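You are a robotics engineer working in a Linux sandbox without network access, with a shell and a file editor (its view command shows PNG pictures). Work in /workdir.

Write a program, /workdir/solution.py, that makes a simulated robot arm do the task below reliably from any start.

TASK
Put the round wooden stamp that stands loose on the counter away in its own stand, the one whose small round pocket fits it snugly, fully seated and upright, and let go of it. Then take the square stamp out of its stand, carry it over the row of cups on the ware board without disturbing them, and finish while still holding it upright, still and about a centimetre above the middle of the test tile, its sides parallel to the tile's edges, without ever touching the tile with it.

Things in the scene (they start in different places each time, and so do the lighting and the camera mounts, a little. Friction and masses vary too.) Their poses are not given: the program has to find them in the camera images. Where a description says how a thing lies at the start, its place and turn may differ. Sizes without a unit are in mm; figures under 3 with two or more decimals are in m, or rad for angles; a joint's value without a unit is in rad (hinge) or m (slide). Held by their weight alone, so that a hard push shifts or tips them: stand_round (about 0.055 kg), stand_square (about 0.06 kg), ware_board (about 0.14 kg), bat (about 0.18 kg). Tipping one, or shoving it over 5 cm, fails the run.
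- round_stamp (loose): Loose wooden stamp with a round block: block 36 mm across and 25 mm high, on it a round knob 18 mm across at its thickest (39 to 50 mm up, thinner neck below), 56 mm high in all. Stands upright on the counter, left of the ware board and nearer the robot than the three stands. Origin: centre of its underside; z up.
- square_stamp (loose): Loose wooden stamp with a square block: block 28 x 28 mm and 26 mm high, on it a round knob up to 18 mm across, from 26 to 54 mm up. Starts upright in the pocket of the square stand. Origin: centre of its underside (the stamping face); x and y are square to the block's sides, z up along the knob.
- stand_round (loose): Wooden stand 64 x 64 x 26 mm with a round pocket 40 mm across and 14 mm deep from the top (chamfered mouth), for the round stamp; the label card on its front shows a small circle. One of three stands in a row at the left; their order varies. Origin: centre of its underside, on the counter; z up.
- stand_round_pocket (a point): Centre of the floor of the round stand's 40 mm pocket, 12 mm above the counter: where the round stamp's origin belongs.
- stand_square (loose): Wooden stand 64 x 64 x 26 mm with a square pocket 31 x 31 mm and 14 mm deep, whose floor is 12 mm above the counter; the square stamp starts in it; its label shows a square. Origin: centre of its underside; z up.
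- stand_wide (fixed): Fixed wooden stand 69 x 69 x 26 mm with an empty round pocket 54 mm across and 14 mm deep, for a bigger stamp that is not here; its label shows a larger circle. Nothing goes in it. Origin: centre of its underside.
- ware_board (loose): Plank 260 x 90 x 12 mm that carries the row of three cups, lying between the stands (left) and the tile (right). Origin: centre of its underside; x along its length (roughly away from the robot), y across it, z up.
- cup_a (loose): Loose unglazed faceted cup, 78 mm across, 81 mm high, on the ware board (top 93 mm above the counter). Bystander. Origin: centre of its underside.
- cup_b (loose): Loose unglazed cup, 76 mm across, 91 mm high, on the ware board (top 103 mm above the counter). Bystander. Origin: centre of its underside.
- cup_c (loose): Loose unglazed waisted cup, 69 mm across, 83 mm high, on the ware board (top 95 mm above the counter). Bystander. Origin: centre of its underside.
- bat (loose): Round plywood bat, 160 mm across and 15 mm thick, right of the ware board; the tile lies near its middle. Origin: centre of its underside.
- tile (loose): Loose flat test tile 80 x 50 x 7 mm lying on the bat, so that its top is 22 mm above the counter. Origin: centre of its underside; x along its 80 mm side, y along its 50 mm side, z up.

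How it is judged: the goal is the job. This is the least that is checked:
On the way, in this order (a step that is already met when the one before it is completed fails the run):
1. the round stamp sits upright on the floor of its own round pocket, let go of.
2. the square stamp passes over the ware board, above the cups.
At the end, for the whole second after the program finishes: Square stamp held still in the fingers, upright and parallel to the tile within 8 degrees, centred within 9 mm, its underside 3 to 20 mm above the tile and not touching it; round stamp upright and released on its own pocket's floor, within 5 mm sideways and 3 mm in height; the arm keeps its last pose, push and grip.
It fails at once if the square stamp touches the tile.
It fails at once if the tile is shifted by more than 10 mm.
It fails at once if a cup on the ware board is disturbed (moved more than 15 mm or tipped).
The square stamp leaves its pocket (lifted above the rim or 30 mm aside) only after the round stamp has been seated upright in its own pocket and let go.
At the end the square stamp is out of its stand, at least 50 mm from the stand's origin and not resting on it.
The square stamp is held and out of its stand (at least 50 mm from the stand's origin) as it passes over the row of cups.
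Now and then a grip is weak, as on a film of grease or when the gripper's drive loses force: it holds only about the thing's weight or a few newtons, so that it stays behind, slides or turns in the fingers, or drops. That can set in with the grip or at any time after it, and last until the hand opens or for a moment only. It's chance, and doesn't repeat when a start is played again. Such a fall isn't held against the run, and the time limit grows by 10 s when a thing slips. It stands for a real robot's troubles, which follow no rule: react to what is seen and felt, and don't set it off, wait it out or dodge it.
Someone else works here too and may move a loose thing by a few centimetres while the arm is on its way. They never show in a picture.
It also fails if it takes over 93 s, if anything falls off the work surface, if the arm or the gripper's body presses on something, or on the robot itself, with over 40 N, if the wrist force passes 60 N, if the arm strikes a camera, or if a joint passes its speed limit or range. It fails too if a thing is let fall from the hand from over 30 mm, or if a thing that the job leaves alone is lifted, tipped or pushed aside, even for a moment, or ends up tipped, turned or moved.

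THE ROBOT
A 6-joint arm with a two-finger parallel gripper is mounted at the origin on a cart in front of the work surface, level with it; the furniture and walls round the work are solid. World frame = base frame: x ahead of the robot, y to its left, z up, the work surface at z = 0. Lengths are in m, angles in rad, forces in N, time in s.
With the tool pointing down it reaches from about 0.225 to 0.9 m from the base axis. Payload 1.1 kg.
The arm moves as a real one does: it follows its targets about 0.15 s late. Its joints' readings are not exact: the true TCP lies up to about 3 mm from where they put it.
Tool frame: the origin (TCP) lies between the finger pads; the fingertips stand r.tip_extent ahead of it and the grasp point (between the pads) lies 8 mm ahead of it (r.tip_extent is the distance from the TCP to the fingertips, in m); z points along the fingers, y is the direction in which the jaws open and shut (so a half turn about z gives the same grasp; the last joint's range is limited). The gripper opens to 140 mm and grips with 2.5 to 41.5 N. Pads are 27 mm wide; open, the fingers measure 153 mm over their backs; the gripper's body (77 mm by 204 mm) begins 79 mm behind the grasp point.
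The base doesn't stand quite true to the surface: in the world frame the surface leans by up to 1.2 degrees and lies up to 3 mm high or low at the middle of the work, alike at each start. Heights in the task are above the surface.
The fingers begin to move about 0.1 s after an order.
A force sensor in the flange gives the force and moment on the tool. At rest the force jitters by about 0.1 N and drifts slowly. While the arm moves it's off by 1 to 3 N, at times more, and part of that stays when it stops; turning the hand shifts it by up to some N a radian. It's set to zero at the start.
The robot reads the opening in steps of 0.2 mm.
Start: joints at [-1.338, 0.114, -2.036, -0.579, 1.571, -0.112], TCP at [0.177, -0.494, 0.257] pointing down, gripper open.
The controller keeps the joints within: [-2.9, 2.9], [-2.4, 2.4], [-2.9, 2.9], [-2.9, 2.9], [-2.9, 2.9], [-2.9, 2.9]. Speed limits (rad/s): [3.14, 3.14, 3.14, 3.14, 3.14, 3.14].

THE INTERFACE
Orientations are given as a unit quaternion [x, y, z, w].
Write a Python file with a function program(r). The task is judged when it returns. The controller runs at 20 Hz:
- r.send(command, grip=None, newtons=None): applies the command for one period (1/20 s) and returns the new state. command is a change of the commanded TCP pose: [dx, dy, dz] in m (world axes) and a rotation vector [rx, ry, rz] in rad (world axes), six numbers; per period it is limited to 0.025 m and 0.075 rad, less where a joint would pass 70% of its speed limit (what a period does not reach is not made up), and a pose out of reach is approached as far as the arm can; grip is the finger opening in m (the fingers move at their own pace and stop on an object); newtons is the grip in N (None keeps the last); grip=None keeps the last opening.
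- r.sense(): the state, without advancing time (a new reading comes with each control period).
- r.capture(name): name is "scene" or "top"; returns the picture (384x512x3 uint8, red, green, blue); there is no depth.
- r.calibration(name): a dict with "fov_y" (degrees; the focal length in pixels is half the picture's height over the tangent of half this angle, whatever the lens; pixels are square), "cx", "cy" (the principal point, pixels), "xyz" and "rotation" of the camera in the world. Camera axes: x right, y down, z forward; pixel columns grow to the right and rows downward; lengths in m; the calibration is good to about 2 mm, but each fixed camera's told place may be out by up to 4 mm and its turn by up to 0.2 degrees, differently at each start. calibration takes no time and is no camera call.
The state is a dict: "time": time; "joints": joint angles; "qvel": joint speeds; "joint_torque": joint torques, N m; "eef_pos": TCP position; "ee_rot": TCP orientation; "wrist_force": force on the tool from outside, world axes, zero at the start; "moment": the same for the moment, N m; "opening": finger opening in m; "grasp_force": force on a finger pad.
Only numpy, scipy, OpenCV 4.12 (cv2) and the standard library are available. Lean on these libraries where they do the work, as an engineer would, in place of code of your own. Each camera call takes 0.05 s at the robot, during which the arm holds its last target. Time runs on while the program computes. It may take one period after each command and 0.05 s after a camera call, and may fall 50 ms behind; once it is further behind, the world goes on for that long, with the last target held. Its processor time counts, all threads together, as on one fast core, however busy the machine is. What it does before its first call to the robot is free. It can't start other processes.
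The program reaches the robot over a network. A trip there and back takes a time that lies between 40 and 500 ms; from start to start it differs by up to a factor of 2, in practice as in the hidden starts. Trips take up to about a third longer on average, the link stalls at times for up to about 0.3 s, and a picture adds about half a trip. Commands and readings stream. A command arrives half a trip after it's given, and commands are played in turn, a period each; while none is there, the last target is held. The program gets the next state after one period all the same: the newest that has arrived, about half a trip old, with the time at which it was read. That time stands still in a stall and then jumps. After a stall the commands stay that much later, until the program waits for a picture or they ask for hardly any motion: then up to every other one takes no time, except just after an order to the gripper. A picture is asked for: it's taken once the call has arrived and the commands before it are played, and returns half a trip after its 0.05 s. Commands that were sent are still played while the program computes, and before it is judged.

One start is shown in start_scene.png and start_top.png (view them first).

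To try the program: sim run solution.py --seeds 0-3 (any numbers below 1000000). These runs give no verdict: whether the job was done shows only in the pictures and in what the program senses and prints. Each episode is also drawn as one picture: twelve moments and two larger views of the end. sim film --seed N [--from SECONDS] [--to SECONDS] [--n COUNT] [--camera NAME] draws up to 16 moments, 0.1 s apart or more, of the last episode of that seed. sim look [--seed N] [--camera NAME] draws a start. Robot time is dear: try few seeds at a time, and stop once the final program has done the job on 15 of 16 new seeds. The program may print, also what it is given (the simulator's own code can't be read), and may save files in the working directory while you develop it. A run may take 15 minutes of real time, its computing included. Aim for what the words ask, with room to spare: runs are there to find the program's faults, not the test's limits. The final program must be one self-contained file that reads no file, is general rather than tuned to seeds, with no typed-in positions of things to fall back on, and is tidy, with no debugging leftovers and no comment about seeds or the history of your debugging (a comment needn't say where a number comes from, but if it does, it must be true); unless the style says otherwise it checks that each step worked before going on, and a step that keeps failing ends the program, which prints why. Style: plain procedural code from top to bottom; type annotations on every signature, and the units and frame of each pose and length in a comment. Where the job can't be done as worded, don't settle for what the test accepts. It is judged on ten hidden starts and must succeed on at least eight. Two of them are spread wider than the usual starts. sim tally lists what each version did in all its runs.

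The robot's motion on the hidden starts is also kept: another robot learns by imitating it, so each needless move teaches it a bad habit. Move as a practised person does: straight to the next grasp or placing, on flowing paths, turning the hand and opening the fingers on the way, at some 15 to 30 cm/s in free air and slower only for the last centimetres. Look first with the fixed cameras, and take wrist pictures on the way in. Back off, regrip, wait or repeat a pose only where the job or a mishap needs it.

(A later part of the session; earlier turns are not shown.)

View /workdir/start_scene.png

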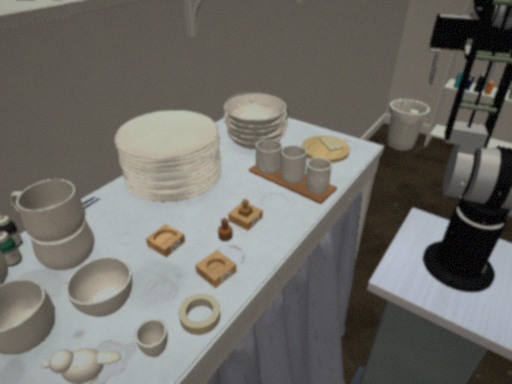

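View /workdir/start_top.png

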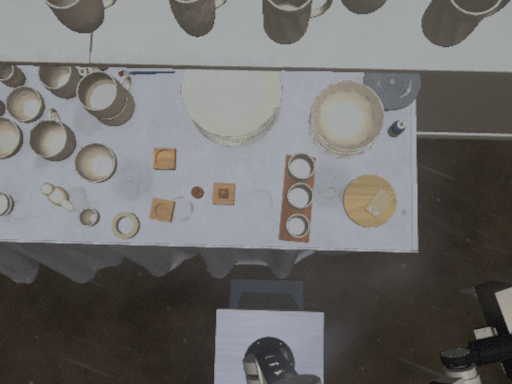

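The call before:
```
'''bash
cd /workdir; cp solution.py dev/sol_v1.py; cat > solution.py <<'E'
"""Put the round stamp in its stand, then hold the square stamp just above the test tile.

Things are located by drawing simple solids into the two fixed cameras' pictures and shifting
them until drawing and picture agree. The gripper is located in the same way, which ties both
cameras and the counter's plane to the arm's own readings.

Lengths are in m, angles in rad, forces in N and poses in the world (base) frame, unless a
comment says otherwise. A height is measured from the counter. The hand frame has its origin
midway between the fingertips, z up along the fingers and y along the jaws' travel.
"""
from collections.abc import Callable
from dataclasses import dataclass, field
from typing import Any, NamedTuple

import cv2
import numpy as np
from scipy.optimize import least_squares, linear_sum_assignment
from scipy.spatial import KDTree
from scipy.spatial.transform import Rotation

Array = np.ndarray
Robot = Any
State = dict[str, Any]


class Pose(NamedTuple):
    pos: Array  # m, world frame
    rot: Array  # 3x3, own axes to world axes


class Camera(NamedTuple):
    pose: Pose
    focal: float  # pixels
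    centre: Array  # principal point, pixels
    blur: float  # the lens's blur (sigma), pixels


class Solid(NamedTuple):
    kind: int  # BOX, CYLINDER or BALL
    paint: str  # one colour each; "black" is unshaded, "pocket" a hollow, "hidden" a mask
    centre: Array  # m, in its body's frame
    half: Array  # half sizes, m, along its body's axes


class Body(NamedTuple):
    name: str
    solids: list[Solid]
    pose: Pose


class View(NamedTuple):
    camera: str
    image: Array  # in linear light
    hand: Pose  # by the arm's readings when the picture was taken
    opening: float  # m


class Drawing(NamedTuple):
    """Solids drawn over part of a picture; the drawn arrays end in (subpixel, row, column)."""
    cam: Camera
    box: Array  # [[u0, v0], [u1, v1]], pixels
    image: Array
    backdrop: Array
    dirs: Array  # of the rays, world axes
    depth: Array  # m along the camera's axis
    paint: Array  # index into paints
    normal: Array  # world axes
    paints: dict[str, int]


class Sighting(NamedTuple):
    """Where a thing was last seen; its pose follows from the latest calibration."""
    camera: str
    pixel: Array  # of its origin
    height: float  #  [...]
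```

```text
0 t 1.13 plane@.5,.25 / -.3: -1.4 1.3 res [0.13 0.13 0.27 0.12 0.23 0.14]
    [(0, 0, 32), (-8, 0, 1)] [1.   1.   1.   1.   1.   1.   1.   1.   0.99 0.94 0.7  0.67]
2 t 1.08 plane@.5,.25 / -.3: -3.2 -0.1 res [0.1  0.02 0.07 0.06 0.16 0.3 ]
    [(0, 0, 22), (-5, 0, 1)] [1.   1.   1.   1.   1.   1.   1.   1.   1.   0.95 0.26 0.22]
3 t 1.13 plane@.5,.25 / -.3: -2.1 2.4 res [0.14 0.13 0.04 0.05 0.44 0.49]
    [(0, 0, 37), (16, 0, 1)] [1.   1.   1.   1.   1.   1.   1.   1.   1.   0.93 0.91 0.85]
4 t 1.35 plane@.5,.25 / -.3: -1.7 4.2 res [0.15 0.08 0.03 0.04 0.18 0.14]
    [(0, 0, 68), (3, 0, 1)] [1.   1.   1.   1.   1.   1.   1.   1.   0.99 0.99 0.25 0.79]
5 t 1.33 plane@.5,.25 / -.3: -2.4 4.5 res [0.14 0.08 0.04 0.1  0.1  0.04]
    [(0, 0, 34), (5, 0, 1)] [1.   1.   1.   1.   1.   1.   1.   1.   1.   0.96 0.34 0.81]
6 t 1.03 plane@.5,.25 / -.3: -1.0 2.2 res [0.09 0.12 0.01 0.06 0.07 0.08]
    [(0, 0, 27), (0, 0, 1)] [1.   1.   1.   1.   1.   0.9  1.   1.   1.   0.95 0.46 0.72]
7 t 1.31 plane@.5,.25 / -.3: -1.5 1.2 res [0.11 0.06 0.04 0.09 0.26 0.34]
    [(0, 0, 49), (-1, 0, 1)] [1.   1.   1.   1.   1.   1.   1.   1.   1.   0.97 0.41 0.72]
8 t 1.23 plane@.5,.25 / -.3: -0.5 2.8 res [0.1  0.19 0.44 0.18 0.28 0.47]
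    [(0, 0, 42), (-90, 0, 1)] [1.   1.   1.   1.   1.   1.   1.   1.   1.   0.95 0.74 0.79]
9 t 1.05 plane@.5,.25 / -.3: -2.3 0.9 res [0.1  0.07 0.03 0.12 0.22 0.42]
    [(0, 0, 39), (9, 24, 1)] [1.   1.   1.   1.   1.   1.   1.   1.   0.99 0.97 0.04 0.45]
10 t 1.12 plane@.5,.25 / -.3: -1.8 2.5 res [0.09 0.05 0.08 0.02 0.05]
    [(0, 0, 39), (-6, 0, 1)] [ 1.    1.    1.    1.    1.    1.    1.    1.    1.    0.75  0.66 -0.01]
11 t 1.17 plane@.5,.25 / -.3: -1.7 2.1 res [0.06 0.08 0.09 0.03 0.37 0.37]
    [(0, 0, 89), (-11, 8, 0)] [1.   1.   1.   1.   1.   1.   1.   1.   1.   0.94 0.52 0.24]
12 t 1.12 plane@.5,.25 / -.3: -2.1 3.6 res [0.03 0.07 0.15 0.07 0.15 0.13]
    [(0, 0, 73), (-5, 0, 1)] [1.   1.   1.   1.   1.   1.   1.   1.   0.99 0.98 0.16 0.77]
13 t 1.10 plane@.5,.25 / -.3: -2.1 2.7 res [0.05 0.08 0.11 0.04 0.09 0.26]
    [(0, 0, 39), (-1, 0, 1)] [1.   1.   1.   1.   1.   1.   1.   1.   0.99 0.93 0.44 0.61]
14 t 0.85 plane@.5,.25 / -.3: -1.1 1.9 res [0.05 0.12 0.07 0.06 0.12 0.07]
    [(0, 0, 32), (15, 0, 1)] [1.   1.   1.   1.   1.   1.   1.   1.   1.   0.95 0.87 0.65]
15 t 0.96 plane@.5,.25 / -.3: -1.8 1.3 res [0.14 0.05 0.08 0.01 0.17 0.22]
    [(0, 0, 55), (-5, 0, 1)] [1.   1.   1.   1.   1.   1.   1.   1.   1.   0.93 0.81 0.79]
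16 t 1.03 plane@.5,.25 / -.3: -3.2 -0.5 res [0.09 0.05 0.06 0.06 0.19 0.2 ]
    [(0, 0, 18), (28, 0, 1)] [1.   1.   1.   1.   1.   1.   1.   1.   1.   0.93 0.76 0.71]
17 t 0.90 plane@.5,.25 / -.3: -1.6 2.7 res [0.07 0.05 0.05 0.01 0.31 0.22]
    [(0, 0, 81), (-17, 0, 1)] [1.   1.   1.   0.93 1.   1.   1.   1.   0.99 0.95 0.4  0.62]
18 t 0.68 plane@.5,.25 / -.3: -1.1 1.2 res [0.12 0.07 0.1  0.18 0.33 0.34]
    [(0, 0, 55), (-83, 0, 1)] [1.   1.   1.   1.   1.   1.   1.   1.   0.99 0.93 0.47 0.63]
19 t 1.10 plane@.5,.25 / -.3: -2.5 3.7 res [0.11 0.02 0.09 0.14 0.11 0.05]
    [(0, 0, 34), (13, 0, 1)] [1.   1.   1.   1.   1.   1.   1.   1.   0.99 0.96 0.2  0.36]
```

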